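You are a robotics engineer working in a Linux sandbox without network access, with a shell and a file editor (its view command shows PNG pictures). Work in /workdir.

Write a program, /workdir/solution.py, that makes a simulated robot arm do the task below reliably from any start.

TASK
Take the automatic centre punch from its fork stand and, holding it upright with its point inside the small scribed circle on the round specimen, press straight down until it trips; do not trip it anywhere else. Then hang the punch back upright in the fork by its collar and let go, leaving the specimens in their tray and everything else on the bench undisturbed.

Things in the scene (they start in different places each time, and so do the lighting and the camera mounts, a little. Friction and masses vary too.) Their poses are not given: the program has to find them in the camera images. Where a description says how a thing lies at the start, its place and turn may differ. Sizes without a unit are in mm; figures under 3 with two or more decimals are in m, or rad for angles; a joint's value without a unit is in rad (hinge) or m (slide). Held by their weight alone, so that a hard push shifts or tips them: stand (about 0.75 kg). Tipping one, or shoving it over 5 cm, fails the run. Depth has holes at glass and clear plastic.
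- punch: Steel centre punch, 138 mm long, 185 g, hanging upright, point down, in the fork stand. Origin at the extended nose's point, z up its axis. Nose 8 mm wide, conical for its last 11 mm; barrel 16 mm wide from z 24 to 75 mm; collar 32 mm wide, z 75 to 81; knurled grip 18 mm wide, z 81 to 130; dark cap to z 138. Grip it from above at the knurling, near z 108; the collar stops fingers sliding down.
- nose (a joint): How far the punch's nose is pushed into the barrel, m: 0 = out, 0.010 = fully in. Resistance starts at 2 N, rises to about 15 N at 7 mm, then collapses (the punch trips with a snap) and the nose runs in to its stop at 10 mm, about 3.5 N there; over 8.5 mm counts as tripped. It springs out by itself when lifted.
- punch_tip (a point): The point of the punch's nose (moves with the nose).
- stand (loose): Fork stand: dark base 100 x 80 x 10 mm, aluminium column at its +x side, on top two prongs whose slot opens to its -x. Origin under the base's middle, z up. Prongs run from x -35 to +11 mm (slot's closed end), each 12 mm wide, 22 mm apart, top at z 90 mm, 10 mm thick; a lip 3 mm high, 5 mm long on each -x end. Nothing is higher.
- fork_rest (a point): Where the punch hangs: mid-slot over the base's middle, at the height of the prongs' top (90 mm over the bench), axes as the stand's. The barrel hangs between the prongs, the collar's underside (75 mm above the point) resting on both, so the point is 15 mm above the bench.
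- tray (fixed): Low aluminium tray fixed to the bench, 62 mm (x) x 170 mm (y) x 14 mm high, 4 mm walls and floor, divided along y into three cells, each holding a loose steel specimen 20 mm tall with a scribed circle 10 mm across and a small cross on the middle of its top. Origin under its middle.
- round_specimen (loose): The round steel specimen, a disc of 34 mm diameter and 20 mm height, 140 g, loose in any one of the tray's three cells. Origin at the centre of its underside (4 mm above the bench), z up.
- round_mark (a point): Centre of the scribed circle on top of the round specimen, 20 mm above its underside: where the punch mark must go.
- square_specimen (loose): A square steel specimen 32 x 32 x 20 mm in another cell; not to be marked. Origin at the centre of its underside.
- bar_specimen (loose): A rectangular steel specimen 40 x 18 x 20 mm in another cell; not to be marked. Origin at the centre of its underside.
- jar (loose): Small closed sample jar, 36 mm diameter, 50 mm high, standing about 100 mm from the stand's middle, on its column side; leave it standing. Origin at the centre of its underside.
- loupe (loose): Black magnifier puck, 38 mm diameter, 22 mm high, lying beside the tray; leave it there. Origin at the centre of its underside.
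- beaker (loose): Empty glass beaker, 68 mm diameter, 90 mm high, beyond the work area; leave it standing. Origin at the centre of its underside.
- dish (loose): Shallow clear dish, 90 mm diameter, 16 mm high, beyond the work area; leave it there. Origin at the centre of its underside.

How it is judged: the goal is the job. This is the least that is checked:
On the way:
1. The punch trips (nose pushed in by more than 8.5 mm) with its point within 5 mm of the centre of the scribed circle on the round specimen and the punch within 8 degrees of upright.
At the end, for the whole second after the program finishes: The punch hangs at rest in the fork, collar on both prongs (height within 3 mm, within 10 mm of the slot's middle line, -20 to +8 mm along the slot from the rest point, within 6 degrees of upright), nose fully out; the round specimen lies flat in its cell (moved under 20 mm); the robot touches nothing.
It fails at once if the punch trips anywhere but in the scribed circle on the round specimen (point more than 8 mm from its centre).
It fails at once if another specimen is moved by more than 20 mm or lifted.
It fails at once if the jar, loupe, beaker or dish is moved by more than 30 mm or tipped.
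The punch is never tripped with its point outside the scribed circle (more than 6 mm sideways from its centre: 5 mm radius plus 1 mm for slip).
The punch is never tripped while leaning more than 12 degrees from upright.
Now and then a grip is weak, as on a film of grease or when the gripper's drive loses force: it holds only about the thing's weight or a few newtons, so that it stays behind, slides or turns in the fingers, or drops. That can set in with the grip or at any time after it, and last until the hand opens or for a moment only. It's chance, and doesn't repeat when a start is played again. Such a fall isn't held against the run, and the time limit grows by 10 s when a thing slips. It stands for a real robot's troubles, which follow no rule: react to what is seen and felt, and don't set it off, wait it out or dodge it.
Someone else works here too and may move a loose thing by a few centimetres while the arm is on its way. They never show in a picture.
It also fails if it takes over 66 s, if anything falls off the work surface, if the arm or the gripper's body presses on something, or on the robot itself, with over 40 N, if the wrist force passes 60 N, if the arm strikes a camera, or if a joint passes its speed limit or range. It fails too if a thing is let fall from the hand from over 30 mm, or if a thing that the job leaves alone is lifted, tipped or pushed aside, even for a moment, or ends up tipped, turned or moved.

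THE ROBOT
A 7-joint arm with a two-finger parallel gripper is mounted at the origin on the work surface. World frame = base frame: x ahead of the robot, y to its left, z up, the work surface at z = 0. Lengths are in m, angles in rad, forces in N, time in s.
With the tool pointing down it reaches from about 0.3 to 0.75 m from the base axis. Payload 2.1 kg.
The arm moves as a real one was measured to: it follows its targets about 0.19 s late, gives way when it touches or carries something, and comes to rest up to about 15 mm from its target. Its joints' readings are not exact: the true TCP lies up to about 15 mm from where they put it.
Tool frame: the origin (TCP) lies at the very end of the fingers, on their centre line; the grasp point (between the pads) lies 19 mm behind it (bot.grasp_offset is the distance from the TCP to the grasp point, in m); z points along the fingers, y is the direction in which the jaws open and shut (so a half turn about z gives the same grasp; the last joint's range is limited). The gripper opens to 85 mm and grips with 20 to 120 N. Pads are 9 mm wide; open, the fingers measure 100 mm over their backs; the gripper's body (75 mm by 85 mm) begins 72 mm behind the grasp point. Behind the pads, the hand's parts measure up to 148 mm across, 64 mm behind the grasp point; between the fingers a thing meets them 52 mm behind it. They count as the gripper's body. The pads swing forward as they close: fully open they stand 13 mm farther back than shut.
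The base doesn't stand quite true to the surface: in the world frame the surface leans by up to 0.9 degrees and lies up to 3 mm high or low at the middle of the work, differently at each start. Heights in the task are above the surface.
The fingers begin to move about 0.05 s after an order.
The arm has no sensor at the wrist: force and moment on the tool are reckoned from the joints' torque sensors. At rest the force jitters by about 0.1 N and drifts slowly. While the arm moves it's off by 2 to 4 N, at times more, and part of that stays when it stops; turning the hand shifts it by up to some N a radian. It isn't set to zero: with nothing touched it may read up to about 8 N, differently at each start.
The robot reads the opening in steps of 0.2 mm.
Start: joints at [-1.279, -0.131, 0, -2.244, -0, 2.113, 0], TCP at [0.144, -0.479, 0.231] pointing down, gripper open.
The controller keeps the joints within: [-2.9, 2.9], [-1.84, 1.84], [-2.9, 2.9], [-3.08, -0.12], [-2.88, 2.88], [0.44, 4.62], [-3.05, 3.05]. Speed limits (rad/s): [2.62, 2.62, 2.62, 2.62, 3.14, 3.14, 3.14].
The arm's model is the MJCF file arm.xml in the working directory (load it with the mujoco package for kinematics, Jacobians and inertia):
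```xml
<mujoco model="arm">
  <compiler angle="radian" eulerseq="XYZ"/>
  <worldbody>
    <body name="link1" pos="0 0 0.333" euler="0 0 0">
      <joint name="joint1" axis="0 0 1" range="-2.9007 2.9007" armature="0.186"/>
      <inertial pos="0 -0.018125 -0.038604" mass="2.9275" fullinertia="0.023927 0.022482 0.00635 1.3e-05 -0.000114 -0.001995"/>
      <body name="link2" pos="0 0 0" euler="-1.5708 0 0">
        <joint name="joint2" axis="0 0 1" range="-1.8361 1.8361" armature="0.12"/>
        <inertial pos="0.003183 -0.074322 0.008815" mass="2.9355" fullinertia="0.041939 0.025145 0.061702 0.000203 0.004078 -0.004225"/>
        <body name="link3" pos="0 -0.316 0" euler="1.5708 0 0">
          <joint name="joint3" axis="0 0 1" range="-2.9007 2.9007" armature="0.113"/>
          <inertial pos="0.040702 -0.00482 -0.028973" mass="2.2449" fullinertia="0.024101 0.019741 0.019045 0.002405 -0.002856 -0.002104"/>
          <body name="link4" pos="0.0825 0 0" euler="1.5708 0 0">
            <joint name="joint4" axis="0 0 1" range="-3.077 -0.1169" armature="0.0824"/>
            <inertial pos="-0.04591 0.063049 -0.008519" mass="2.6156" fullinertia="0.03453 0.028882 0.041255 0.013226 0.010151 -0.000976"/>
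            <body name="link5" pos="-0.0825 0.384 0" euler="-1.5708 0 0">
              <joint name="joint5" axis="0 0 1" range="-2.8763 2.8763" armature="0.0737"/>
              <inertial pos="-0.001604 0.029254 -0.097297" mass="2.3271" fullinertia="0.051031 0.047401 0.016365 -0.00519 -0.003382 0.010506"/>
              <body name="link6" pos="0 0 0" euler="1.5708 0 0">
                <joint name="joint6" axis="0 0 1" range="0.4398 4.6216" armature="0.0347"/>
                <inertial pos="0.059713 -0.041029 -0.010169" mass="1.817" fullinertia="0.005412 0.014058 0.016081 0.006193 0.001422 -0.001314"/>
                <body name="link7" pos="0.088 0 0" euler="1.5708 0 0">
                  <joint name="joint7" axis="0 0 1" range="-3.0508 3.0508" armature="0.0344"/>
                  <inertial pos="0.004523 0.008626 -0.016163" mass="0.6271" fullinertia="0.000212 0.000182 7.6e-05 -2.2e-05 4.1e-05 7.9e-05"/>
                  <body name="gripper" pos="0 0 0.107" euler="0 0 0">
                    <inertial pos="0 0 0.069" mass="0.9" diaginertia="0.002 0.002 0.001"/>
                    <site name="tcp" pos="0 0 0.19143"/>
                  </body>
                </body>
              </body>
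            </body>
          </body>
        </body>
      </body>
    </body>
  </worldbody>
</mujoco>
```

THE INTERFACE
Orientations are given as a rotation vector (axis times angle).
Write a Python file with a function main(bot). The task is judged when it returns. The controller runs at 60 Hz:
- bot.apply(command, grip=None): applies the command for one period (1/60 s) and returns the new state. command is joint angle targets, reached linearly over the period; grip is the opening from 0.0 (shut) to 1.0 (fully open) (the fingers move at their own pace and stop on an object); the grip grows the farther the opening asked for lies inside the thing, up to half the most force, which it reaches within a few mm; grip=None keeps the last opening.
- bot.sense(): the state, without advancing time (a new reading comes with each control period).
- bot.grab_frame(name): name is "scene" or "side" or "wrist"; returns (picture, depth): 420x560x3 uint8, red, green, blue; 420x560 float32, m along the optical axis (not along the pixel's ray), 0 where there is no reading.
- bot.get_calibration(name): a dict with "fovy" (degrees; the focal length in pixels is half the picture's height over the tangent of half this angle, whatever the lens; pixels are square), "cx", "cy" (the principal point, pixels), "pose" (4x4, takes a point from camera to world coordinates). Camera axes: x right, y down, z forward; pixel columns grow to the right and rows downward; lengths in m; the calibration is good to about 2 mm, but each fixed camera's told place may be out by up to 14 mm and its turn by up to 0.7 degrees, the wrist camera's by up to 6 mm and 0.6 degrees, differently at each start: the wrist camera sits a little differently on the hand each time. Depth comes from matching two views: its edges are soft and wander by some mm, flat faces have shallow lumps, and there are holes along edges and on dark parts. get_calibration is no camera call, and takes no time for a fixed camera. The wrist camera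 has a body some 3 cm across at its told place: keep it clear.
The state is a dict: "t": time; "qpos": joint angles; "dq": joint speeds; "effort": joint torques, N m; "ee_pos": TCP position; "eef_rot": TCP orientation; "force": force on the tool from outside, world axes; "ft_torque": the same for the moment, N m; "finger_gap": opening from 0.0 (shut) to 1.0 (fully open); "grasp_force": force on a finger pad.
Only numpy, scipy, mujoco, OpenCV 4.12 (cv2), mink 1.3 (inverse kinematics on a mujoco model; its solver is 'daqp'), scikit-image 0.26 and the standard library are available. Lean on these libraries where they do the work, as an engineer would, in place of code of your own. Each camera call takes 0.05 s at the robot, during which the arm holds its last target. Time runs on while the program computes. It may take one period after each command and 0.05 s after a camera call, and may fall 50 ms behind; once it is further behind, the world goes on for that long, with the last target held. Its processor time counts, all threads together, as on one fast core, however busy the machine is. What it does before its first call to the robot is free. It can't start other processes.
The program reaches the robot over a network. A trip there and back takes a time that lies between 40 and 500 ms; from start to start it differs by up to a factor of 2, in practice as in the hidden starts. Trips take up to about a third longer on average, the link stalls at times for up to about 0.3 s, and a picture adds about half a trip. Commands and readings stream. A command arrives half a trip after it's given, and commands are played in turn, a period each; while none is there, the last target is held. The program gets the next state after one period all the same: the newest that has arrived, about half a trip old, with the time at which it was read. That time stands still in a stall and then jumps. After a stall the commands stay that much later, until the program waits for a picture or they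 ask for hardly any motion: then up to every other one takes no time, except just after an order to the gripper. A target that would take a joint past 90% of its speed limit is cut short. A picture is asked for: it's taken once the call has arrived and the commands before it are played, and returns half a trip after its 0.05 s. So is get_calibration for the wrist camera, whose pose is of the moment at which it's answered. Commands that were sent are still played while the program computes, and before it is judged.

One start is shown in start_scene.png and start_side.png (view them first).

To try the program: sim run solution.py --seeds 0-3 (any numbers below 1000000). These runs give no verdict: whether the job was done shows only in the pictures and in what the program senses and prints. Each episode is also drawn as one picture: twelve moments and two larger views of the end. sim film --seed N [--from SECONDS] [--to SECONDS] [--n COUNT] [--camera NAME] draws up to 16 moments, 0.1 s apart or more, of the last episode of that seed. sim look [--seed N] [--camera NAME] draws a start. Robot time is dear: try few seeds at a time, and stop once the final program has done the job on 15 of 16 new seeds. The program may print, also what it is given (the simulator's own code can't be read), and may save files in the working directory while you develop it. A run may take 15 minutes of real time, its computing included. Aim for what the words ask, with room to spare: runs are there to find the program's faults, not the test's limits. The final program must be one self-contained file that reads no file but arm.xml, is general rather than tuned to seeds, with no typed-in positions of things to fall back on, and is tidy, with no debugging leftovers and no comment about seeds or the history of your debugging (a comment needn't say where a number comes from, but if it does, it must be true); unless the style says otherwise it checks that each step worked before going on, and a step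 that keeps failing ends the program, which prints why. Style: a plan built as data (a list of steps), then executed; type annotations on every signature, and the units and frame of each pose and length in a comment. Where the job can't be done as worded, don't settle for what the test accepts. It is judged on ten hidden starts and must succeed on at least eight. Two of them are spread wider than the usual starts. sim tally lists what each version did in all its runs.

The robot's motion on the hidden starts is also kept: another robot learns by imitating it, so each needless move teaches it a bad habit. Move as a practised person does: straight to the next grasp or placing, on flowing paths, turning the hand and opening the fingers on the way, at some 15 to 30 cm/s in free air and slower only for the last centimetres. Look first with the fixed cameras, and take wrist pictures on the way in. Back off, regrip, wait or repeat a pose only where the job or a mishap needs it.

View /workdir/start_scene.png

View /workdir/start_side.png

```bash
cd /workdir; ls -la; sim --help; sim run --help; sim film --help; sim look --help; nproc; python -V
```

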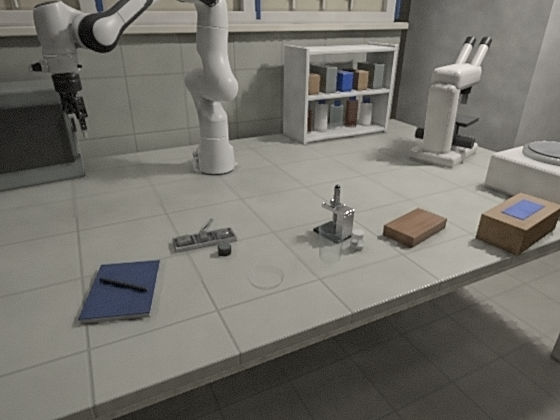

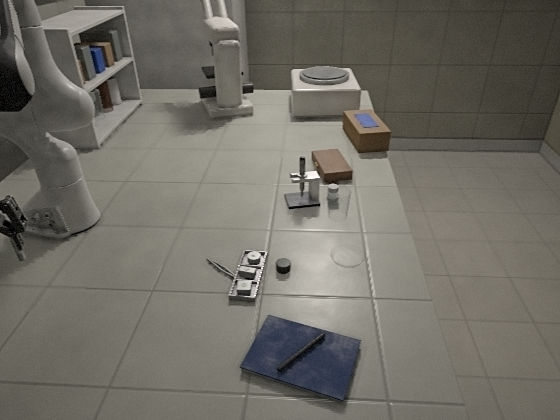

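```text
total 632
drwxr-xr-x  3 agent agent   4096 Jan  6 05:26 .
drwxr-xr-x 23 root  root    4096 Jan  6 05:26 ..
-rw-r--r--  1 agent agent   2520 Jan  1  1970 arm.xml
drwxr-xr-x  2 agent agent   4096 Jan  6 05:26 pics
-rw-r--r--  1 agent agent 323323 Jan  1  1970 start_scene.png
-rw-r--r--  1 agent agent 306823 Jan  1  1970 start_side.png
usage: sim [-h] {run,look,film,tally} ...

positional arguments:
  {run,look,film,tally}

options:
  -h, --help            show this help message and exit
usage: sim run [-h] [--seeds SEEDS] [--film] program

positional arguments:
  program

options:
  -h, --help     show this help message and exit
  --seeds SEEDS
  --film
usage: sim film [-h] [--seed SEED] [--from START] [--to STOP] [--n N]
                [--camera CAMERA]

options:
  -h, --help       show this help message and exit
  --seed SEED
  --from START
  --to STOP
  --n N
  --camera CAMERA
usage: sim look [-h] [--seed SEED] [--camera CAMERA]

options:
  -h, --help       show this help message and exit
  --seed SEED
  --camera CAMERA
4
Python 3.13.15
```

```bash
cd /workdir; mkdir -p data; cat > probe.py <<'E'
import numpy as np, pickle, time
def main(bot):
    s=bot.sense(); print(s); print(bot.grasp_offset, [a for a in dir(bot) if not a.startswith('_')])
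    d={}
    for n in ('scene','side','wrist'):
        d[n]=(bot.grab_frame(n),bot.get_calibration(n)); print(n,d[n][1],bot.sense()['t'])
    d['s']=bot.sense()
    pickle.dump(d,open('data/p0_%d.pkl'%int(time.time()*1000),'wb'))
E
sim run probe.py --seeds 0-5; ls data pics; sim look --seed 1 --camera wrist
```

```text
seed 0: ran (1.84 s)
  peaks (forces smoothed over 0.04 s; joint_speed as a share of its limit): {'wrist_N': 0.08, 'joint_speed': 0.0}
  printed:
    {'t': 0.0, 'qpos': array([-1.27901309e+00, -1.29391443e-01,  2.51779675e-05, -2.24310878e+00,
           -1.04063086e-07,  2.11235806e+00,  2.47756315e-05]), 'dq': array([-0.00102643, -0.00018388, -0.00088722,  0.00013493,  0.00022325,
            0.0013682 ,  0.00030892]), 'effort': array([ -0.9777578 , -27.44409399,  -1.07972689,  24.3423834 ,
             0.45486238,   2.76611966,   0.10732532]), 'ee_pos': array([ 0.14385216, -0.47889691,  0.23070544]), 'eef_rot': array([-2.52013474e+00,  1.87441804e+00,  1.71594282e-03]), 'force': array([ 1.46389224,  1.13236566, -1.78946513]), 'ft_torque': array([ 0.18016653, -0.16329374,  0.04291643]), 'grasp_force': 0.0, 'finger_gap': 1.000983606557377}
    0.0187 ['PlanningError', 'apply', 'get_calibration', 'grab_frame', 'grasp_offset', 'sense']
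    scene {'fovy': 55.53073375594726, 'cx': 276.73775200603217, 'cy': 212.94386219476422, 'pose': array([[ 0.45242654,  0.41561461, -0.78903404,  1.47702036],
           [ 0.89168685, -0.19662398,  0.40771752, -0.48466559],
           [ 0.01431035, -0.88803351, -0.45955599,  0.59550479],
           [ 0.        ,  0.        ,  0.        ,  1.        ]])} 0.1167
    side {'fovy': 51.58523386022613, 'cx': 282.99215598468766, 'cy': 211.52656096180712, 'pose': array([[ 0.99574456,  0.05100569, -0.07675414,  0.70574331],
           [ 0.09209844, -0.52126734,  0.84840924, -1.01312912],
           [ 0.00326427, -0.85186782, -0.52374667,  0.67868199],
           [ 0.        ,  0.        ,  0.        ,  1.        ]])} 0.25
    wrist {'fovy': 64.00759395426235, 'cx': 279.5180743368598, 'cy': 209.7597625789477, 'pose': array([[ 9.57467783e-01,  2.80113212e-01,  6.92245153e-02,
             1.19850632e-01],
           [ 2.88539897e-01, -9.29848960e-01, -2.28310403e-01,
            -4.16003846e-01],
           [ 4.15583179e-04,  2.38573890e-01, -9.71124259e-01,
             4.02107558e-01],
           [ 0.00000000e+00,  0.00000000e+00,  0.00000000e+00,
             1.00000000e+00]])} 0.5083
seed 1: ran (1.84 s)
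  peaks (forces smoothed over 0.04 s; joint_speed as a share of its limit): {'wrist_N': 0.07, 'joint_speed': 0.0}
  printed:
    {'t': 0.0, 'qpos': array([-1.27899731e+00, -1.29387510e-01,  2.95957778e-06, -2.24312425e+00,
            4.53546355e-06,  2.11239501e+00, -6.75167897e-06]), 'dq': array([-0.00097665,  0.00058722,  0.0012191 ,  0.00132615,  0.00048486,
            0.00100816,  0.00103172]), 'effort': array([  0.81454383, -27.02169316,   0.75083958,  22.91768522,
             0.74357746,   2.19932899,   0.03237567]), 'ee_pos': array([ 0.14385154, -0.47890131,  0.23069961]), 'eef_rot': array([-2.52016018e+00,  1.87439217e+00,  1.68740296e-03]), 'force': array([-0.29585522, -2.27821495, -0.49377985]), 'ft_torque': array([-0.01589806, -0.00564322, -0.02113675]), 'grasp_force': 0.0, 'finger_gap': 1.000983606557377}
    0.0187 ['PlanningError', 'apply', 'get_calibration', 'grab_frame', 'grasp_offset', 'sense']
    scene {'fovy': 55.53073375594726, 'cx': 276.73775200603217, 'cy': 212.94386219476422, 'pose': array([[ 0.46934354,  0.38174539, -0.79623307,  1.48987948],
           [ 0.88299792, -0.19718787,  0.4259479 , -0.49830738],
           [ 0.00559614, -0.90298804, -0.42962924,  0.54010941],
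           [ 0.        ,  0.        ,  0.        ,  1.        ]])} 0.125
    side {'fovy': 51.58523386022613, 'cx': 282.99215598468766, 'cy': 211.52656096180712, 'pose': array([[ 0.99677695,  0.00531964, -0.08004633,  0.71404642],
           [ 0.0698989 , -0.54724632,  0.83404773, -0.99335622],
           [-0.03936823, -0.8369547 , -0.54585435,  0.69896849],
           [ 0.        ,  0.        ,  0.        ,  1.        ]])} 0.275
    wrist {'fovy': 64.00759395426235, 'cx': 279.5180743368598, 'cy': 209.7597625789477, 'pose': array([[ 9.57467884e-01,  2.80112439e-01,  6.92262474e-02,
             1.19849637e-01],
           [ 2.88539562e-01, -9.29847705e-01, -2.28315936e-01,
            -4.16002737e-01],
           [ 4.15733708e-04,  2.38579687e-01, -9.71122835e-01,
             4.02113178e-01],
           [ 0.00000000e+00,  0.00000000e+00,  0.00000000e+00,
             1.00000000e+00]])} 0.5
seed 2: ran (2.03 s)
  peaks (forces smoothed over 0.04 s; joint_speed as a share of its limit): {'wrist_N': 0.05, 'joint_speed': 0.0}
  printed:
    {'t': 0.0, 'qpos': array([-1.27897577e+00, -1.29373843e-01,  1.32595549e-05, -2.24311033e+00,
           -1.27249915e-05,  2.11241422e+00,  3.90739329e-06]), 'dq': array([ 0.0006775 , -0.00015885,  0.00045228, -0.00127252,  0.00028241,
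            0.00061071,  0.00070946]), 'effort': array([ -0.10114657, -27.34254243,  -0.21854452,  24.11141221,
             0.56156102,   2.57128968,   0.03666988]), 'ee_pos': array([ 0.1438661 , -0.47890766,  0.23070085]), 'eef_rot': array([-2.52020801e+00,  1.87436903e+00,  1.67801478e-03]), 'force': array([-0.12448228,  0.11740093, -1.85467623]), 'ft_torque': array([ 0.02591384, -0.13685854, -0.01517941]), 'grasp_force': 0.0, 'finger_gap': 1.000983606557377}
    0.0187 ['PlanningError', 'apply', 'get_calibration', 'grab_frame', 'grasp_offset', 'sense']
    scene {'fovy': 55.53073375594726, 'cx': 276.73775200603217, 'cy': 212.94386219476422, 'pose': array([[ 0.44184726,  0.40999377, -0.79791987,  1.49208689],
           [ 0.89707398, -0.20729686,  0.39023875, -0.47304017],
           [-0.00541083, -0.88821907, -0.45938829,  0.57182794],
           [ 0.        ,  0.        ,  0.        ,  1.        ]])} 0.2333
    side {'fovy': 51.58523386022613, 'cx': 282.99215598468766, 'cy': 211.52656096180712, 'pose': array([[ 0.99639568,  0.06261073, -0.05723231,  0.70195643],
           [ 0.08238392, -0.55349351,  0.82876886, -0.99253732],
           [ 0.02021211, -0.83049674, -0.55665666,  0.71244378],
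           [ 0.        ,  0.        ,  0.        ,  1.        ]])} 0.4083
    wrist {'fovy': 64.00759395426235, 'cx': 279.5180743368598, 'cy': 209.7597625789477, 'pose': array([[ 9.57467827e-01,  2.80113126e-01,  6.92242518e-02,
             1.19851976e-01],
           [ 2.88539751e-01, -9.29849294e-01, -2.28309227e-01,
            -4.16005332e-01],
           [ 4.15710265e-04,  2.38572688e-01, -9.71124554e-01,
             4.02109468e-01],
           [ 0.00000000e+00,  0.00000000e+00,  0.00000000e+00,
             1.00000000e+00]])} 0.6917
seed 3: ran (1.88 s)
  peaks (forces smoothed over 0.04 s; joint_speed as a share of its limit): {'wrist_N': 0.07, 'joint_speed': 0.0}
  printed:
    {'t': 0.0, 'qpos': array([-1.27899127e+00, -1.29397648e-01,  7.77397867e-06, -2.24311212e+00,
            2.58456570e-05,  2.11238614e+00,  9.04343050e-06]), 'dq': array([ 7.15326702e-05,  4.14635949e-04, -1.94176738e-04, -7.71594122e-04,
            1.23680368e-04, -5.97745143e-04, -4.12618772e-04]), 'effort': array([ -0.98687203, -25.79366736,  -1.15696313,  22.48971288,
             0.59834471,   2.27475607,   0.0995167 ]), 'ee_pos': array([ 0.14386197, -0.47890189,  0.23070947]), 'eef_rot': array([-2.52014029e+00,  1.87440866e+00,  1.65400613e-03]), 'force': array([0.89892202, 0.79048315, 1.63499662]), 'ft_torque': array([-0.01757922, -0.07016853,  0.02997701]), 'grasp_force': 0.0, 'finger_gap': 1.000983606557377}
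    0.0187 ['PlanningError', 'apply', 'get_calibration', 'grab_frame', 'grasp_offset', 'sense']
    scene {'fovy': 55.53073375594726, 'cx': 276.73775200603217, 'cy': 212.94386219476422, 'pose': array([[ 0.4456481 ,  0.42846093, -0.78601463,  1.4867883 ],
           [ 0.89520322, -0.21035498,  0.39288928, -0.48321465],
           [ 0.00299561, -0.87873319, -0.4773039 ,  0.58527567],
           [ 0.        ,  0.        ,  0.        ,  1.        ]])} 0.1333
    side {'fovy': 51.58523386022613, 'cx': 282.99215598468766, 'cy': 211.52656096180712, 'pose': array([[ 0.99620829,  0.06601964, -0.05666089,  0.67472744],
           [ 0.08340797, -0.53953757,  0.83781998, -0.97886534],
           [ 0.0247419 , -0.83936918, -0.54299836,  0.68321495],
           [ 0.        ,  0.        ,  0.        ,  1.        ]])} 0.3
    wrist {'fovy': 64.00759395426235, 'cx': 279.5180743368598, 'cy': 209.7597625789477, 'pose': array([[ 9.57464851e-01,  2.80122068e-01,  6.92292256e-02,
             1.19854956e-01],
           [ 2.88549627e-01, -9.29843161e-01, -2.28321722e-01,
            -4.16000838e-01],
           [ 4.14368905e-04,  2.38586091e-01, -9.71121262e-01,
             4.02115819e-01],
           [ 0.00000000e+00,  0.00000000e+00,  0.00000000e+00,
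             1.00000000e+00]])} 0.5417
seed 4: ran (1.77 s)
  peaks (forces smoothed over 0.04 s; joint_speed as a share of its limit): {'wrist_N': 0.05, 'joint_speed': 0.0}
  printed:
    {'t': 0.0, 'qpos': array([-1.27899324e+00, -1.29393041e-01,  8.78912335e-06, -2.24309857e+00,
            7.86409896e-06,  2.11238352e+00, -2.58239265e-05]), 'dq': array([-0.00024094, -0.00058931, -0.00060321, -0.0001596 ,  0.00013458,
           -0.00055713,  0.00050429]), 'effort': array([  1.72507948, -26.93587593,   1.59646457,  23.37250776,
             1.33761025,   2.41297395,   0.21012594]), 'ee_pos': array([ 0.14385918, -0.47890746,  0.23071316]), 'eef_rot': array([-2.52019378e+00,  1.87436392e+00,  1.66057864e-03]), 'force': array([-3.13778159, -0.98481533, -0.53390399]), 'ft_torque': array([-0.153938  ,  0.44021794,  0.18302775]), 'grasp_force': 0.0, 'finger_gap': 1.000983606557377}
    0.0187 ['PlanningError', 'apply', 'get_calibration', 'grab_frame', 'grasp_offset', 'sense']
    scene {'fovy': 55.53073375594726, 'cx': 276.73775200603217, 'cy': 212.94386219476422, 'pose': array([[ 0.44198535,  0.3831794 , -0.81106257,  1.4972773 ],
           [ 0.89683353, -0.20730958,  0.3907843 , -0.4565099 ],
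           [-0.01840055, -0.90010904, -0.43527593,  0.57926337],
           [ 0.        ,  0.        ,  0.        ,  1.        ]])} 0.1167
    side {'fovy': 51.58523386022613, 'cx': 282.99215598468766, 'cy': 211.52656096180712, 'pose': array([[ 0.99105258,  0.06242316, -0.11797514,  0.72695032],
           [ 0.13299647, -0.53639927,  0.83341932, -1.02192947],
           [-0.01125711, -0.84165264, -0.53990194,  0.71889639],
           [ 0.        ,  0.        ,  0.        ,  1.        ]])} 0.25
    wrist {'fovy': 64.00759395426235, 'cx': 279.5180743368598, 'cy': 209.7597625789477, 'pose': array([[ 9.57467771e-01,  2.80112529e-01,  6.92274458e-02,
             1.19848491e-01],
           [ 2.88539937e-01, -9.29846588e-01, -2.28320010e-01,
            -4.16001827e-01],
           [ 4.15608821e-04,  2.38583934e-01, -9.71121791e-01,
             4.02115829e-01],
           [ 0.00000000e+00,  0.00000000e+00,  0.00000000e+00,
             1.00000000e+00]])} 0.4417
seed 5: ran (2.12 s)
  peaks (forces smoothed over 0.04 s; joint_speed as a share of its limit): {'wrist_N': 0.06, 'joint_speed': 0.0}
  printed:
    {'t': 0.0, 'qpos': array([-1.27898968e+00, -1.29383353e-01,  4.60053393e-06, -2.24313662e+00,
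            1.09946663e-05,  2.11237451e+00, -3.05377485e-05]), 'dq': array([-0.00046914, -0.00106759,  0.00023961, -0.00015414,  0.00050672,
           -0.00186802, -0.00028973]), 'effort': array([ 3.36035247e-01, -2.63528247e+01,  1.73783690e-01,  2.29253025e+01,
            9.41606936e-01,  2.02827235e+00, -2.92052100e-03]), 'ee_pos': array([ 0.14385385, -0.47888828,  0.23069006]), 'eef_rot': array([-2.52016683e+00,  1.87433899e+00,  1.72904619e-03]), 'force': array([-0.44025516, -1.07742013, -0.46355012]), 'ft_torque': array([-0.40441611,  0.19598989, -0.05846721]), 'grasp_force': 0.0, 'finger_gap': 1.000983606557377}
    0.0187 ['PlanningError', 'apply', 'get_calibration', 'grab_frame', 'grasp_offset', 'sense']
    scene {'fovy': 55.53073375594726, 'cx': 276.73775200603217, 'cy': 212.94386219476422, 'pose': array([[ 0.44882942,  0.41022025, -0.7938964 ,  1.48716635],
           [ 0.89324586, -0.18033415,  0.41181481, -0.49424586],
           [ 0.02576814, -0.89397927, -0.44736681,  0.57235759],
           [ 0.        ,  0.        ,  0.        ,  1.        ]])} 0.1167
    side {'fovy': 51.58523386022613, 'cx': 282.99215598468766, 'cy': 211.52656096180712, 'pose': array([[ 0.99733745,  0.02044138, -0.07000122,  0.68417958],
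           [ 0.0704105 , -0.51980621,  0.85137763, -1.00708146],
           [-0.01898373, -0.85403961, -0.51986149,  0.69609082],
           [ 0.        ,  0.        ,  0.        ,  1.        ]])} 0.4917
    wrist {'fovy': 64.00759395426235, 'cx': 279.5180743368598, 'cy': 209.7597625789477, 'pose': array([[ 9.57467742e-01,  2.80113762e-01,  6.92228495e-02,
             1.19852878e-01],
           [ 2.88540032e-01, -9.29850366e-01, -2.28304505e-01,
            -4.16005979e-01],
           [ 4.15658084e-04,  2.38567762e-01, -9.71125764e-01,
             4.02105615e-01],
           [ 0.00000000e+00,  0.00000000e+00,  0.00000000e+00,
             1.00000000e+00]])} 0.7667
6 run
data:
p0_1799213333488.pkl
p0_1799213333607.pkl
p0_1799213333643.pkl
p0_1799213333727.pkl
p0_1799213338101.pkl
p0_1799213338276.pkl

pics:
picture: /workdir/pics/look_1.png
```

```bash
cd /workdir; cat > v0.py <<'E'
import numpy as np,pickle,glob,cv2
from scipy.spatial.transform import Rotation as R
def cloud(dep,c):
    f=210/np.tan(np.radians(c['fovy'])/2); v,u=np.mgrid[:420,:560]
    p=np.stack([(u-c['cx'])/f*dep,(v-c['cy'])/f*dep,dep],-1); return p@c['pose'][:3,:3].T+c['pose'][:3,3]
rows=[]
for fn in sorted(glob.glob('data/p0*')):
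    d=pickle.load(open(fn,'rb')); row=[]
    for n,(u0,v0) in (('scene',(140,160)),('side',(170,140))):
        (im,dep),c=d[n]; P=cloud(dep,c)
        h=cv2.applyColorMap(np.clip((P[...,2]+.02)/.1*255,0,255).astype(np.uint8),cv2.COLORMAP_TURBO); h[dep==0]=0
        for a in (im[...,::-1],h): row.append(cv2.resize(a[v0:v0+170,u0:u0+250],None,fx=2,fy=2,interpolation=cv2.INTER_NEAREST))
    rows.append(np.hstack(row))
    s=d['s']; T=np.eye(4); T[:3,:3]=R.from_rotvec(s['eef_rot']).as_matrix(); T[:3,3]=s['ee_pos']
    print(np.round(np.linalg.inv(T)@d['wrist'][1]['pose'],4))
cv2.imwrite('pics/a.png',np.vstack(rows[:3]));cv2.imwrite('pics/b.png',np.vstack(rows[3:]))
E
python v0.py
```

View /workdir/pics/a.png

View /workdir/pics/b.png

View /workdir/pics/look_1.png

```text
[[-9.000e-04  9.708e-01  2.399e-01 -6.740e-02]
 [-1.000e+00 -8.000e-04 -6.000e-04  4.900e-03]
 [-4.000e-04 -2.399e-01  9.708e-01 -1.713e-01]
 [ 0.000e+00  0.000e+00  0.000e+00  1.000e+00]]
[[-9.000e-04  9.708e-01  2.399e-01 -6.740e-02]
 [-1.000e+00 -8.000e-04 -6.000e-04  4.900e-03]
 [-4.000e-04 -2.399e-01  9.708e-01 -1.713e-01]
 [ 0.000e+00  0.000e+00  0.000e+00  1.000e+00]]
[[-9.000e-04  9.708e-01  2.399e-01 -6.740e-02]
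 [-1.000e+00 -8.000e-04 -6.000e-04  4.900e-03]
 [-4.000e-04 -2.399e-01  9.708e-01 -1.713e-01]
 [ 0.000e+00  0.000e+00  0.000e+00  1.000e+00]]
[[-9.000e-04  9.708e-01  2.399e-01 -6.740e-02]
 [-1.000e+00 -8.000e-04 -6.000e-04  4.900e-03]
 [-4.000e-04 -2.399e-01  9.708e-01 -1.713e-01]
 [ 0.000e+00  0.000e+00  0.000e+00  1.000e+00]]
[[-9.000e-04  9.708e-01  2.399e-01 -6.740e-02]
 [-1.000e+00 -8.000e-04 -6.000e-04  4.900e-03]
 [-4.000e-04 -2.399e-01  9.708e-01 -1.713e-01]
 [ 0.000e+00  0.000e+00  0.000e+00  1.000e+00]]
[[-9.000e-04  9.708e-01  2.399e-01 -6.740e-02]
 [-1.000e+00 -8.000e-04 -6.000e-04  4.900e-03]
 [-4.000e-04 -2.399e-01  9.708e-01 -1.713e-01]
 [ 0.000e+00  0.000e+00  0.000e+00  1.000e+00]]
```

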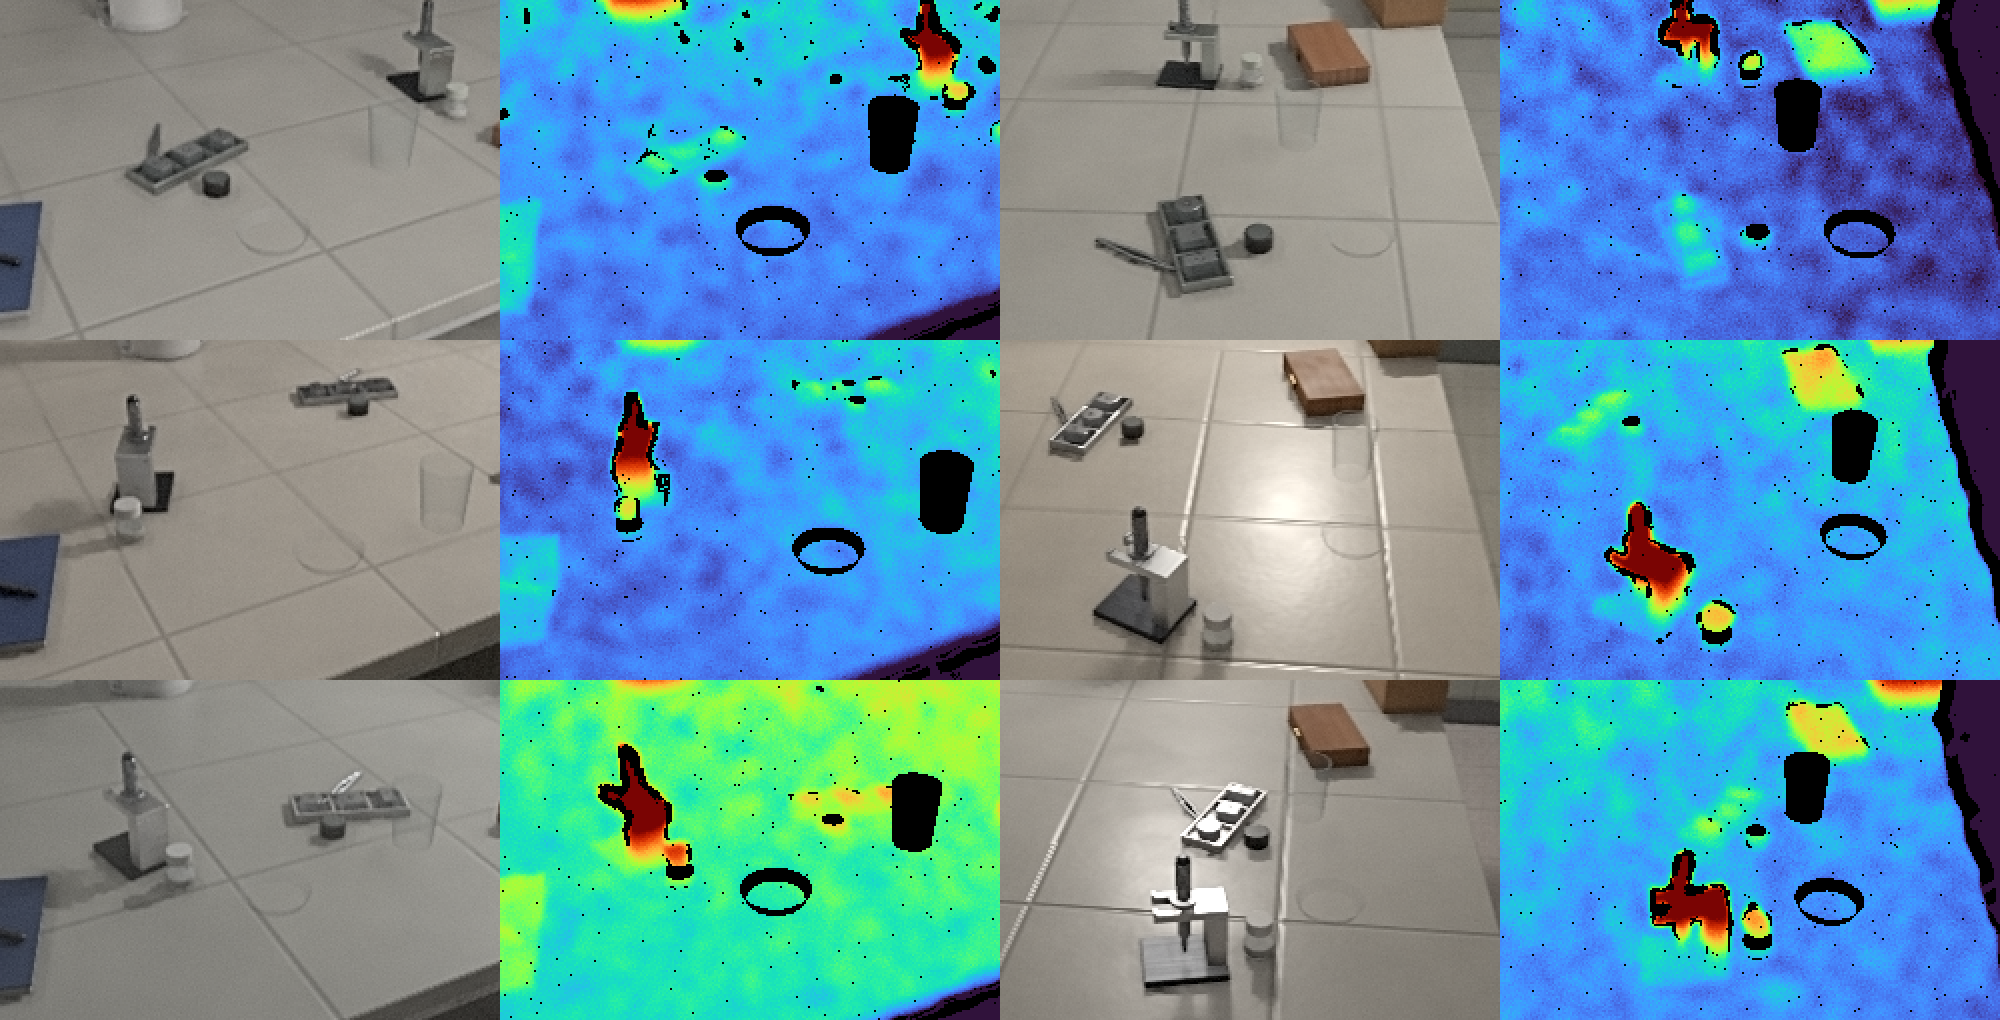

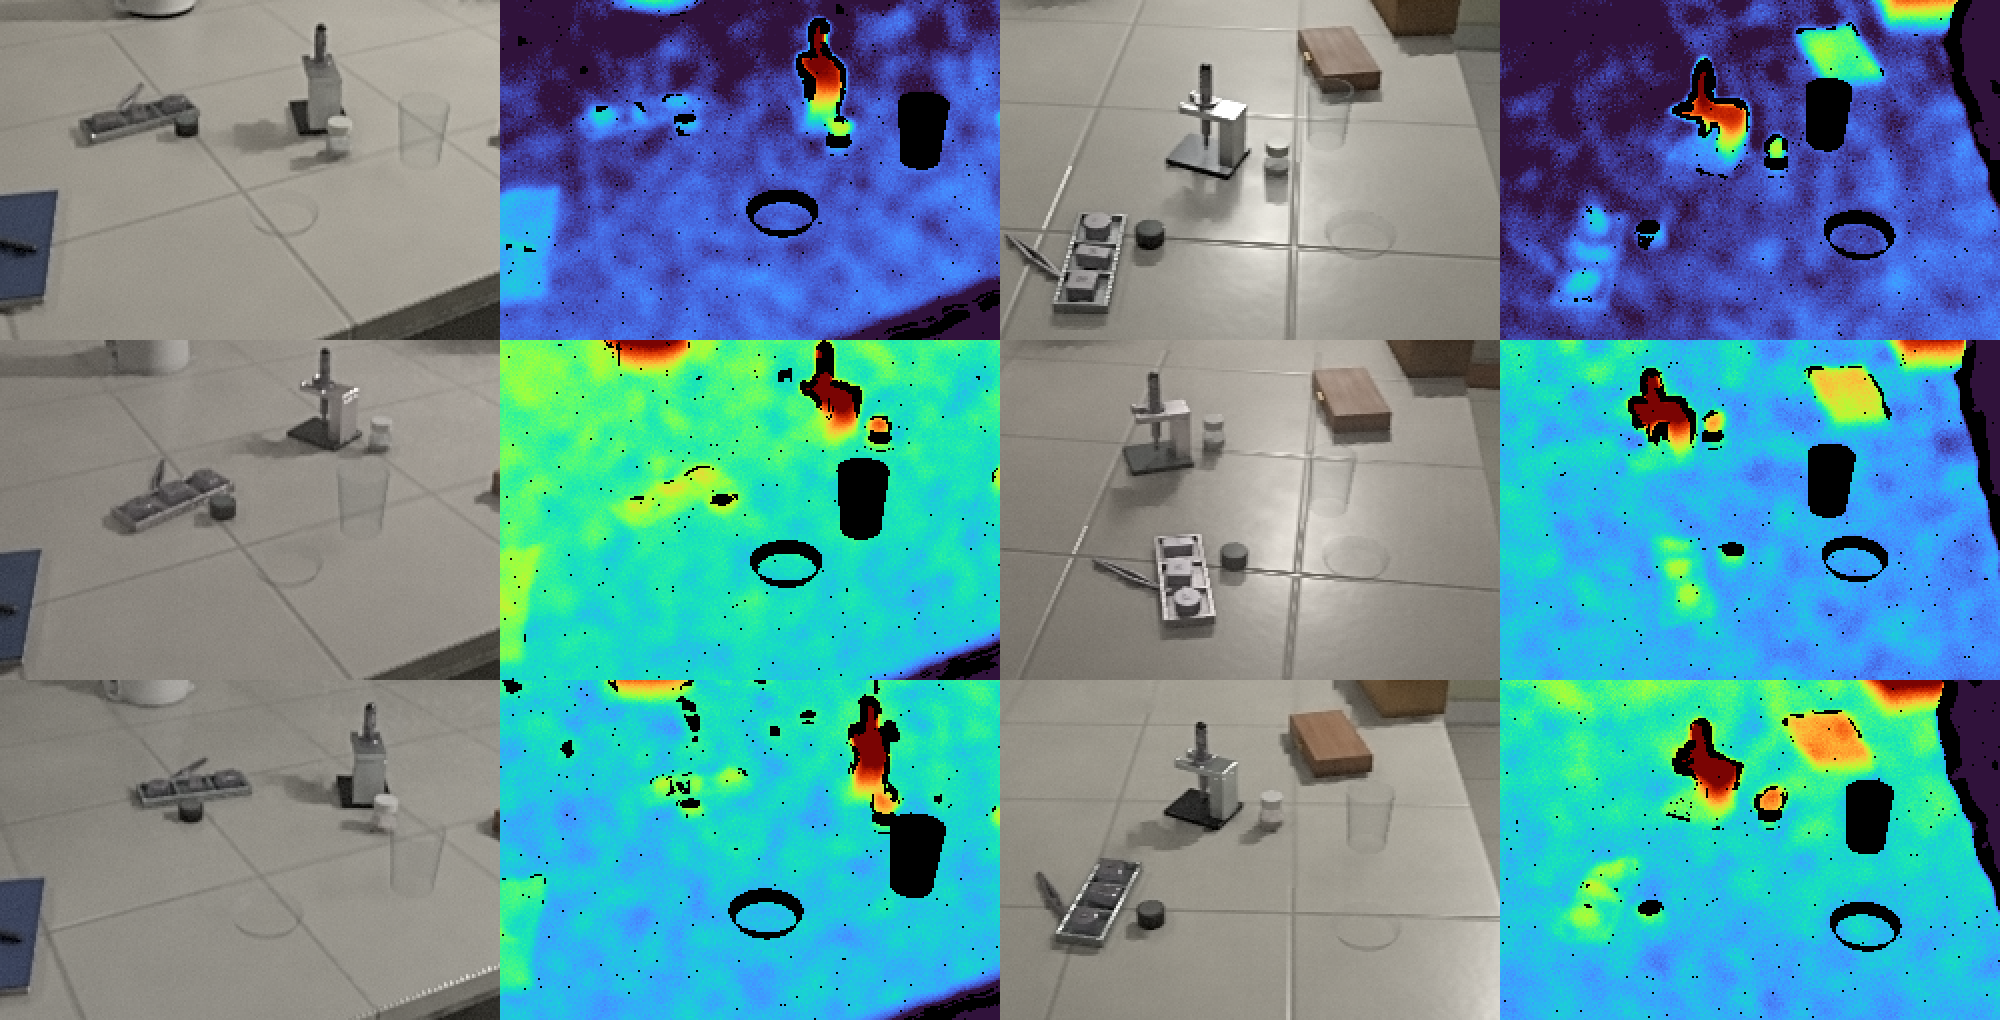

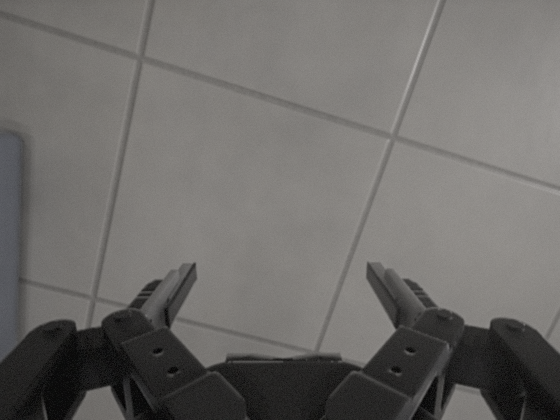

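```bash
cd /workdir; cat > v1.py <<'E'
import numpy as np,pickle,glob,cv2
def cloud(dep,c):
    f=210/np.tan(np.radians(c['fovy'])/2); v,u=np.mgrid[:420,:560]
    p=np.stack([(u-c['cx'])/f*dep,(v-c['cy'])/f*dep,dep],-1); return p@c['pose'][:3,:3].T+c['pose'][:3,3]
rows=[]
for fn in sorted(glob.glob('data/p0*')):
    d=pickle.load(open(fn,'rb')); row=[]
    for n in ('scene','side'):
        (im,dep),c=d[n]; P=cloud(dep,c)[dep>0]
        P=P[(P[:,0]>.2)&(P[:,0]<.9)&(abs(P[:,1])<.55)]
        m=abs(P[:,2])<.04; A=np.c_[P[:,:2],np.ones(len(P))]
        for t in (.015,.008,.005,.005):
            k=np.linalg.lstsq(A[m],P[m,2],rcond=None)[0]; h=P[:,2]-A@k; m=abs(h)<t
        print(n,k.round(4),h[m].std())
        H=np.full((140,220),-1.); np.maximum.at(H,(((P[:,0]-.2)/.005).astype(int),((P[:,1]+.55)/.005).astype(int)),h)
        v=cv2.applyColorMap((np.sqrt(np.clip(H/.15,0,1))*255).astype(np.uint8),cv2.COLORMAP_TURBO); v[H<-.5]=0
        row.append(cv2.resize(v,None,fx=2,fy=2,interpolation=0))
    rows.append(np.vstack(row))
cv2.imwrite('pics/a.png',np.vstack([np.hstack(rows[:3]),np.hstack(rows[3:])]))
E
python v1.py
```

View /workdir/pics/a.png

```text
scene [-0.0117  0.0052  0.007 ] 0.0022843369009845744
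side [-0.0163 -0.0026  0.0027] 0.002231191049160276
scene [ 0.0036  0.0228 -0.0015] 0.002294917958558393
side [ 0.0121  0.0154 -0.0061] 0.0022960253475324223
scene [-0.0084  0.0171  0.0252] 0.0022638043667945833
side [-0.0102  0.0135  0.008 ] 0.0022254508139894743
scene [ 0.0168  0.0013 -0.0219] 0.0022500704487806084
side [ 0.0178 -0.0068 -0.0252] 0.0022021570634090156
scene [-0.0162 -0.0019  0.0243] 0.0022458046493034076
side [-0.0146  0.0032  0.0122] 0.0023027406991720225
scene [-0.0055  0.009   0.0122] 0.0022514406524182956
side [0.0023 0.0185 0.0071] 0.0022095831821640636
```

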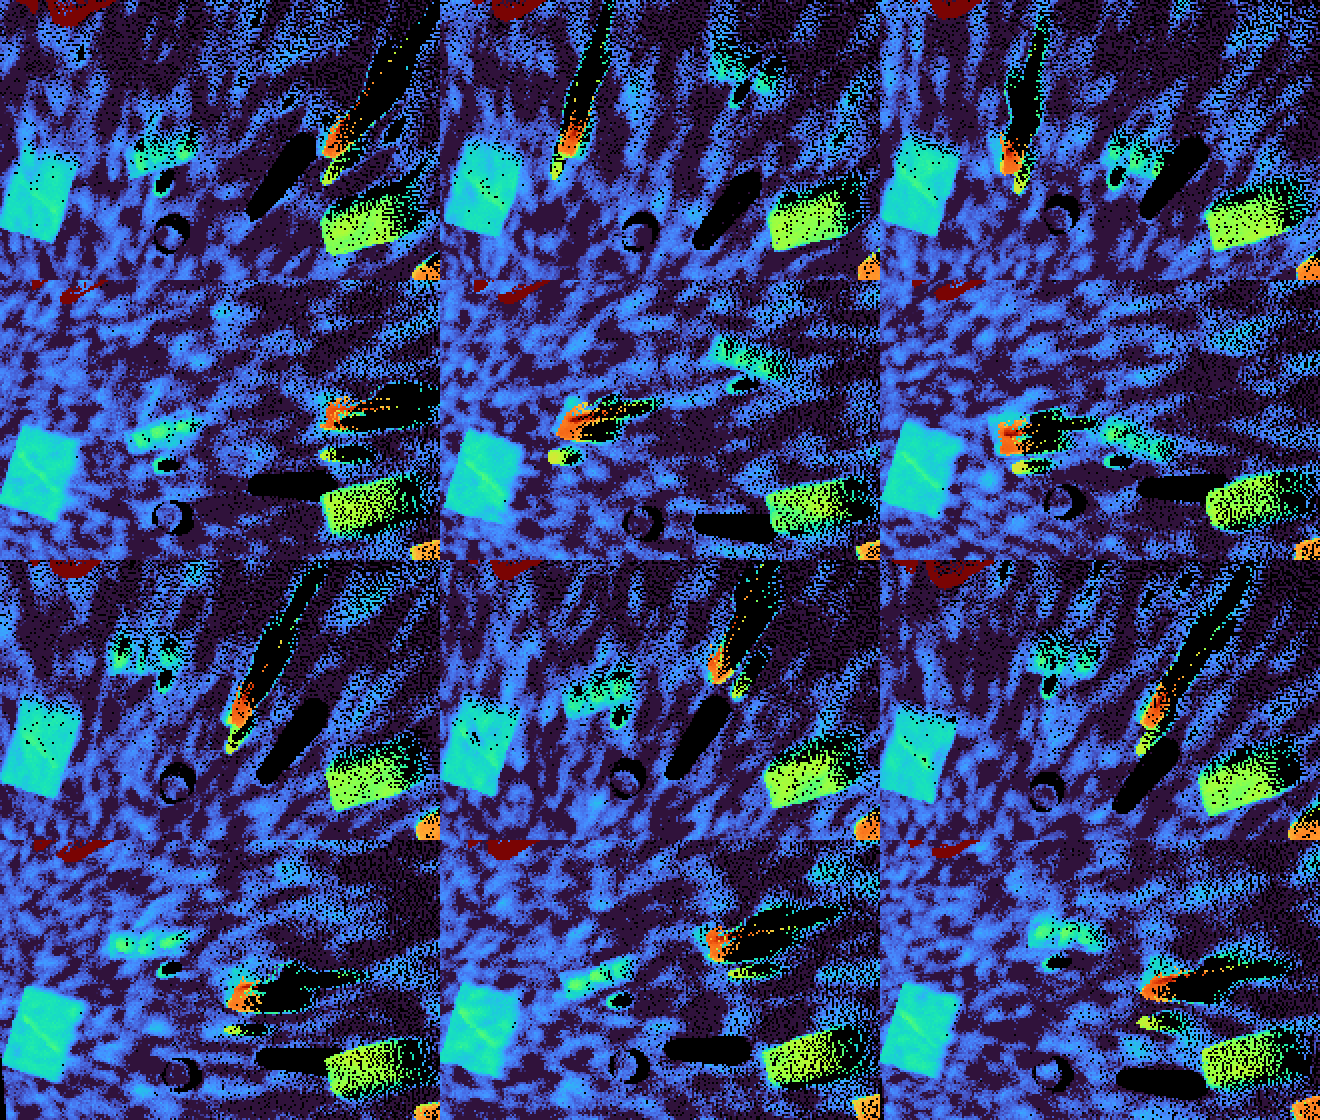

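```bash
cd /workdir; cat > lib0.py <<'E'
import numpy as np,cv2,mujoco,mink
from scipy import ndimage as ndi
from scipy.spatial.transform import Rotation as R
def cloud(dep,c):
    f=210/np.tan(np.radians(c['fovy'])/2); v,u=np.mgrid[:420,:560]
    p=np.stack([(u-c['cx'])/f*dep,(v-c['cy'])/f*dep,dep],-1); return p@c['pose'][:3,:3].T+c['pose'][:3,3]
def level(dep,c):
    P=cloud(dep,c)[dep>0]; P=P[(P[:,0]>.15)&(P[:,0]<.9)&(abs(P[:,1])<.6)]
    m=abs(P[:,2])<.04; A=np.c_[P[:,:2],np.ones(len(P))]
    for t in (.015,.008,.005,.005):
        k=np.linalg.lstsq(A[m][::5],P[m,2][::5],rcond=None)[0]; h=P[:,2]-A@k; m=abs(h)<t
    return np.c_[P[:,:2],h]
G=.005
def cells(P): return ((P[:,0]-.15)/G).astype(int),((P[:,1]+.6)/G).astype(int)
def coarse(clouds):
    shape=(151,241); X,Y=np.meshgrid(.15+G*(np.arange(151)+.5),-.6+G*(np.arange(241)+.5),indexing='ij')
    reach=(np.hypot(X,Y)>.28)&(np.hypot(X,Y)<.78)
    sc=np.ones(shape)
    for P in clouds:
        a=np.zeros(shape); np.add.at(a,cells(P[(P[:,2]>.06)&(P[:,2]<.145)]),1)
        b=np.zeros(shape); np.add.at(b,cells(P[(P[:,2]>.17)]),1)
        sc*=np.maximum(ndi.gaussian_filter(a,4)-2*ndi.gaussian_filter(a,14)-3*ndi.gaussian_filter(b,14),0)
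    i=np.unravel_index(np.argmax(sc*reach),shape); st=np.array([X[i],Y[i]])
    P=np.vstack(clouds); P=P[P[:,2]<.17]
    n=np.zeros(shape); s=np.zeros(shape); np.add.at(n,cells(P),1); np.add.at(s,cells(P),np.clip(P[:,2],-.01,.06))
    H=(ndi.gaussian_filter(s,1)/(ndi.gaussian_filter(n,1)+1e-2)).astype(np.float32)
    best=(-1e9,)
    gx,gy=np.mgrid[-26:27,-26:27]*G
    for a in np.radians(np.arange(-90,90,10)):
        u=abs(gx*np.cos(a)+gy*np.sin(a)); v=abs(-gx*np.sin(a)+gy*np.cos(a))
        inn=(u<.022)&(v<.075); ring=(u<.075)&(v<.12)&~((u<.04)&(v<.095))
        e=cv2.filter2D(np.minimum(abs(H-.017),.03),-1,inn/inn.sum())+cv2.filter2D(np.minimum(abs(H),.02),-1,ring/ring.sum())
        e[~reach|(np.hypot(X-st[0],Y-st[1])<.1)]=1
        i=np.unravel_index(np.argmin(e),shape)
        if -e[i]>best[0]: best=(-e[i],X[i],Y[i],a)
    return st,sc.max(),best
class Kin:
    def __init__(s,q):
        s.m=mujoco.MjModel.from_xml_path('arm.xml'); s.c=mink.Configuration(s.m); s.c.update(q)
        s.t=mink.FrameTask('tcp','site',1.,.5); s.p=mink.PostureTask(s.m,1e-2); s.p.set_target(np.array([0,0,0,-2.2,0,2.2,0.]))
    def ik(s,p,Rm):
        s.t.set_target(mink.SE3.from_rotation_and_translation(mink.SO3.from_matrix(Rm),p))
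        for _ in range(2):
            q=s.c.q.copy(); q[2]=0; s.p.set_target(q)
            s.c.integrate_inplace(mink.solve_ik(s.c,[s.t,s.p],1.,'daqp',1e-6),1.)
        return s.c.q.copy()
def down(y): return np.array([[np.cos(y),np.sin(y),0],[np.sin(y),-np.cos(y),0],[0,0,-1.]])
E
cat > t.py <<'E'
from lib0 import *
import pickle,glob,time
for fn in sorted(glob.glob('data/p0*')):
    d=pickle.load(open(fn,'rb')); t=time.time()
    print(coarse([level(d[n][0][1],d[n][1]) for n in ('scene','side')]),time.time()-t)
E
python t.py
cat lib0.py > probe.py; cat >> probe.py <<'E'
import pickle
def main(bot):
    s=bot.sense(); K=Kin(s['qpos']); log=[]; pics=[]
    F={n:(bot.grab_frame(n),bot.get_calibration(n)) for n in ('scene','side')}
    st,_,tr=coarse([level(F[n][0][1],F[n][1]) for n in F]); print(st,tr)
    cur=[s['ee_pos'].copy(),np.arctan2(s['ee_pos'][1],s['ee_pos'][0])]
    def go(p,y,T,hold=.8,g=None):
        p0,y0=cur; n=int(T*60)
        for i in range(n+int(hold*60)):
            u=min(1,(i+1)/n); u=u**3*(10-15*u+6*u*u); pp=p0+(p-p0)*u
            q=K.ik(pp,down(y0+(y-y0)*u)); s=bot.apply(q,g); log.append((q,pp,s))
        cur[:]=[p,y]
    def pic(t):
        f=bot.grab_frame('wrist'); pics.append((t,f,bot.sense(),bot.get_calibration('wrist'),len(log)))
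    pic('start')
    y=0
    go(np.array([tr[1],tr[2],.2]),y,2.5); pic('tray.2')
    go(np.array([tr[1],tr[2],.12]),y,1); pic('tray.12')
    go(np.array([tr[1],tr[2],.24]),y,1,0)
    go(np.array([st[0]-.02,st[1],.24]),y,1.6); pic('st.24')
    go(np.array([st[0]-.02,st[1],.17]),y,1); pic('st.17')
    for d in ([.003,0,0],[0,.003,0],[-.006,0,0],[0,-.006,0],[0,0,.004]):
        go(cur[0]+d,y,.3)
    go(cur[0],y,.3,.8,.45); pic('st.17g')
    go(cur[0],y,.3,.8,.2); pic('st.17g')
    pickle.dump((F,log,pics),open('data/p1_%.3f.pkl'%st[1],'wb'))
E
sim run probe.py --seeds 0-2
```

```text
(array([0.5575, 0.2775]), np.float64(0.5348350988766656), (np.float32(-0.007670367), np.float64(0.5925), np.float64(-0.15749999999999997), np.float64(0.17453292519943295))) 0.11794090270996094
(array([ 0.5675, -0.2275]), np.float64(3.2207263237871144), (np.float32(-0.005804722), np.float64(0.3875), np.float64(0.21250000000000002), np.float64(-0.3490658503988659))) 0.10920119285583496
(array([ 0.6075, -0.2325]), np.float64(3.062290073681901), (np.float32(-0.00834256), np.float64(0.6125), np.float64(-0.4275), np.float64(-0.17453292519943295))) 0.10337281227111816
(array([0.5975, 0.0425]), np.float64(1.1688159266915759), (np.float32(-0.0074672424), np.float64(0.6175), np.float64(-0.4225), np.float64(-0.17453292519943295))) 0.09772348403930664
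(array([0.4725, 0.1375]), np.float64(0.7486994086789471), (np.float32(-0.00872331), np.float64(0.5475), np.float64(-0.16749999999999998), np.float64(0.3490658503988659))) 0.09786415100097656
(array([0.5825, 0.1275]), np.float64(0.9501066814192604), (np.float32(-0.008728238), np.float64(0.6175), np.float64(-0.4325), np.float64(-0.17453292519943295))) 0.10178017616271973
seed 0: ran (21.28 s, 0.21 s of it while the program computed)
  peaks (forces smoothed over 0.04 s; joint_speed as a share of its limit): {'wrist_N': 1.26, 'joint_speed': 0.34}
  printed:
    [ 0.6075 -0.2325] (np.float32(-0.00834256), np.float64(0.6125), np.float64(-0.4275), np.float64(-0.17453292519943295))
seed 1: ran (21.52 s, 0.2 s of it while the program computed)
  peaks (forces smoothed over 0.04 s; joint_speed as a share of its limit): {'wrist_N': 1.79, 'joint_speed': 0.35}
  printed:
    [0.5575 0.2775] (np.float32(-0.007670367), np.float64(0.5925), np.float64(-0.15749999999999997), np.float64(0.17453292519943295))
seed 2: ran (22.06 s, 0.17 s of it while the program computed)
  peaks (forces smoothed over 0.04 s; joint_speed as a share of its limit): {'wrist_N': 1.86, 'joint_speed': 0.7}
  printed:
    [ 0.5675 -0.2275] (np.float32(-0.005804722), np.float64(0.3875), np.float64(0.21250000000000002), np.float64(-0.3490658503988659))
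seed 0 drawn, picture: /workdir/pics/film_9_0.png
seed 1 drawn, picture: /workdir/pics/film_9_1.png
seed 2 drawn, picture: /workdir/pics/film_9_2.png
3 run
```

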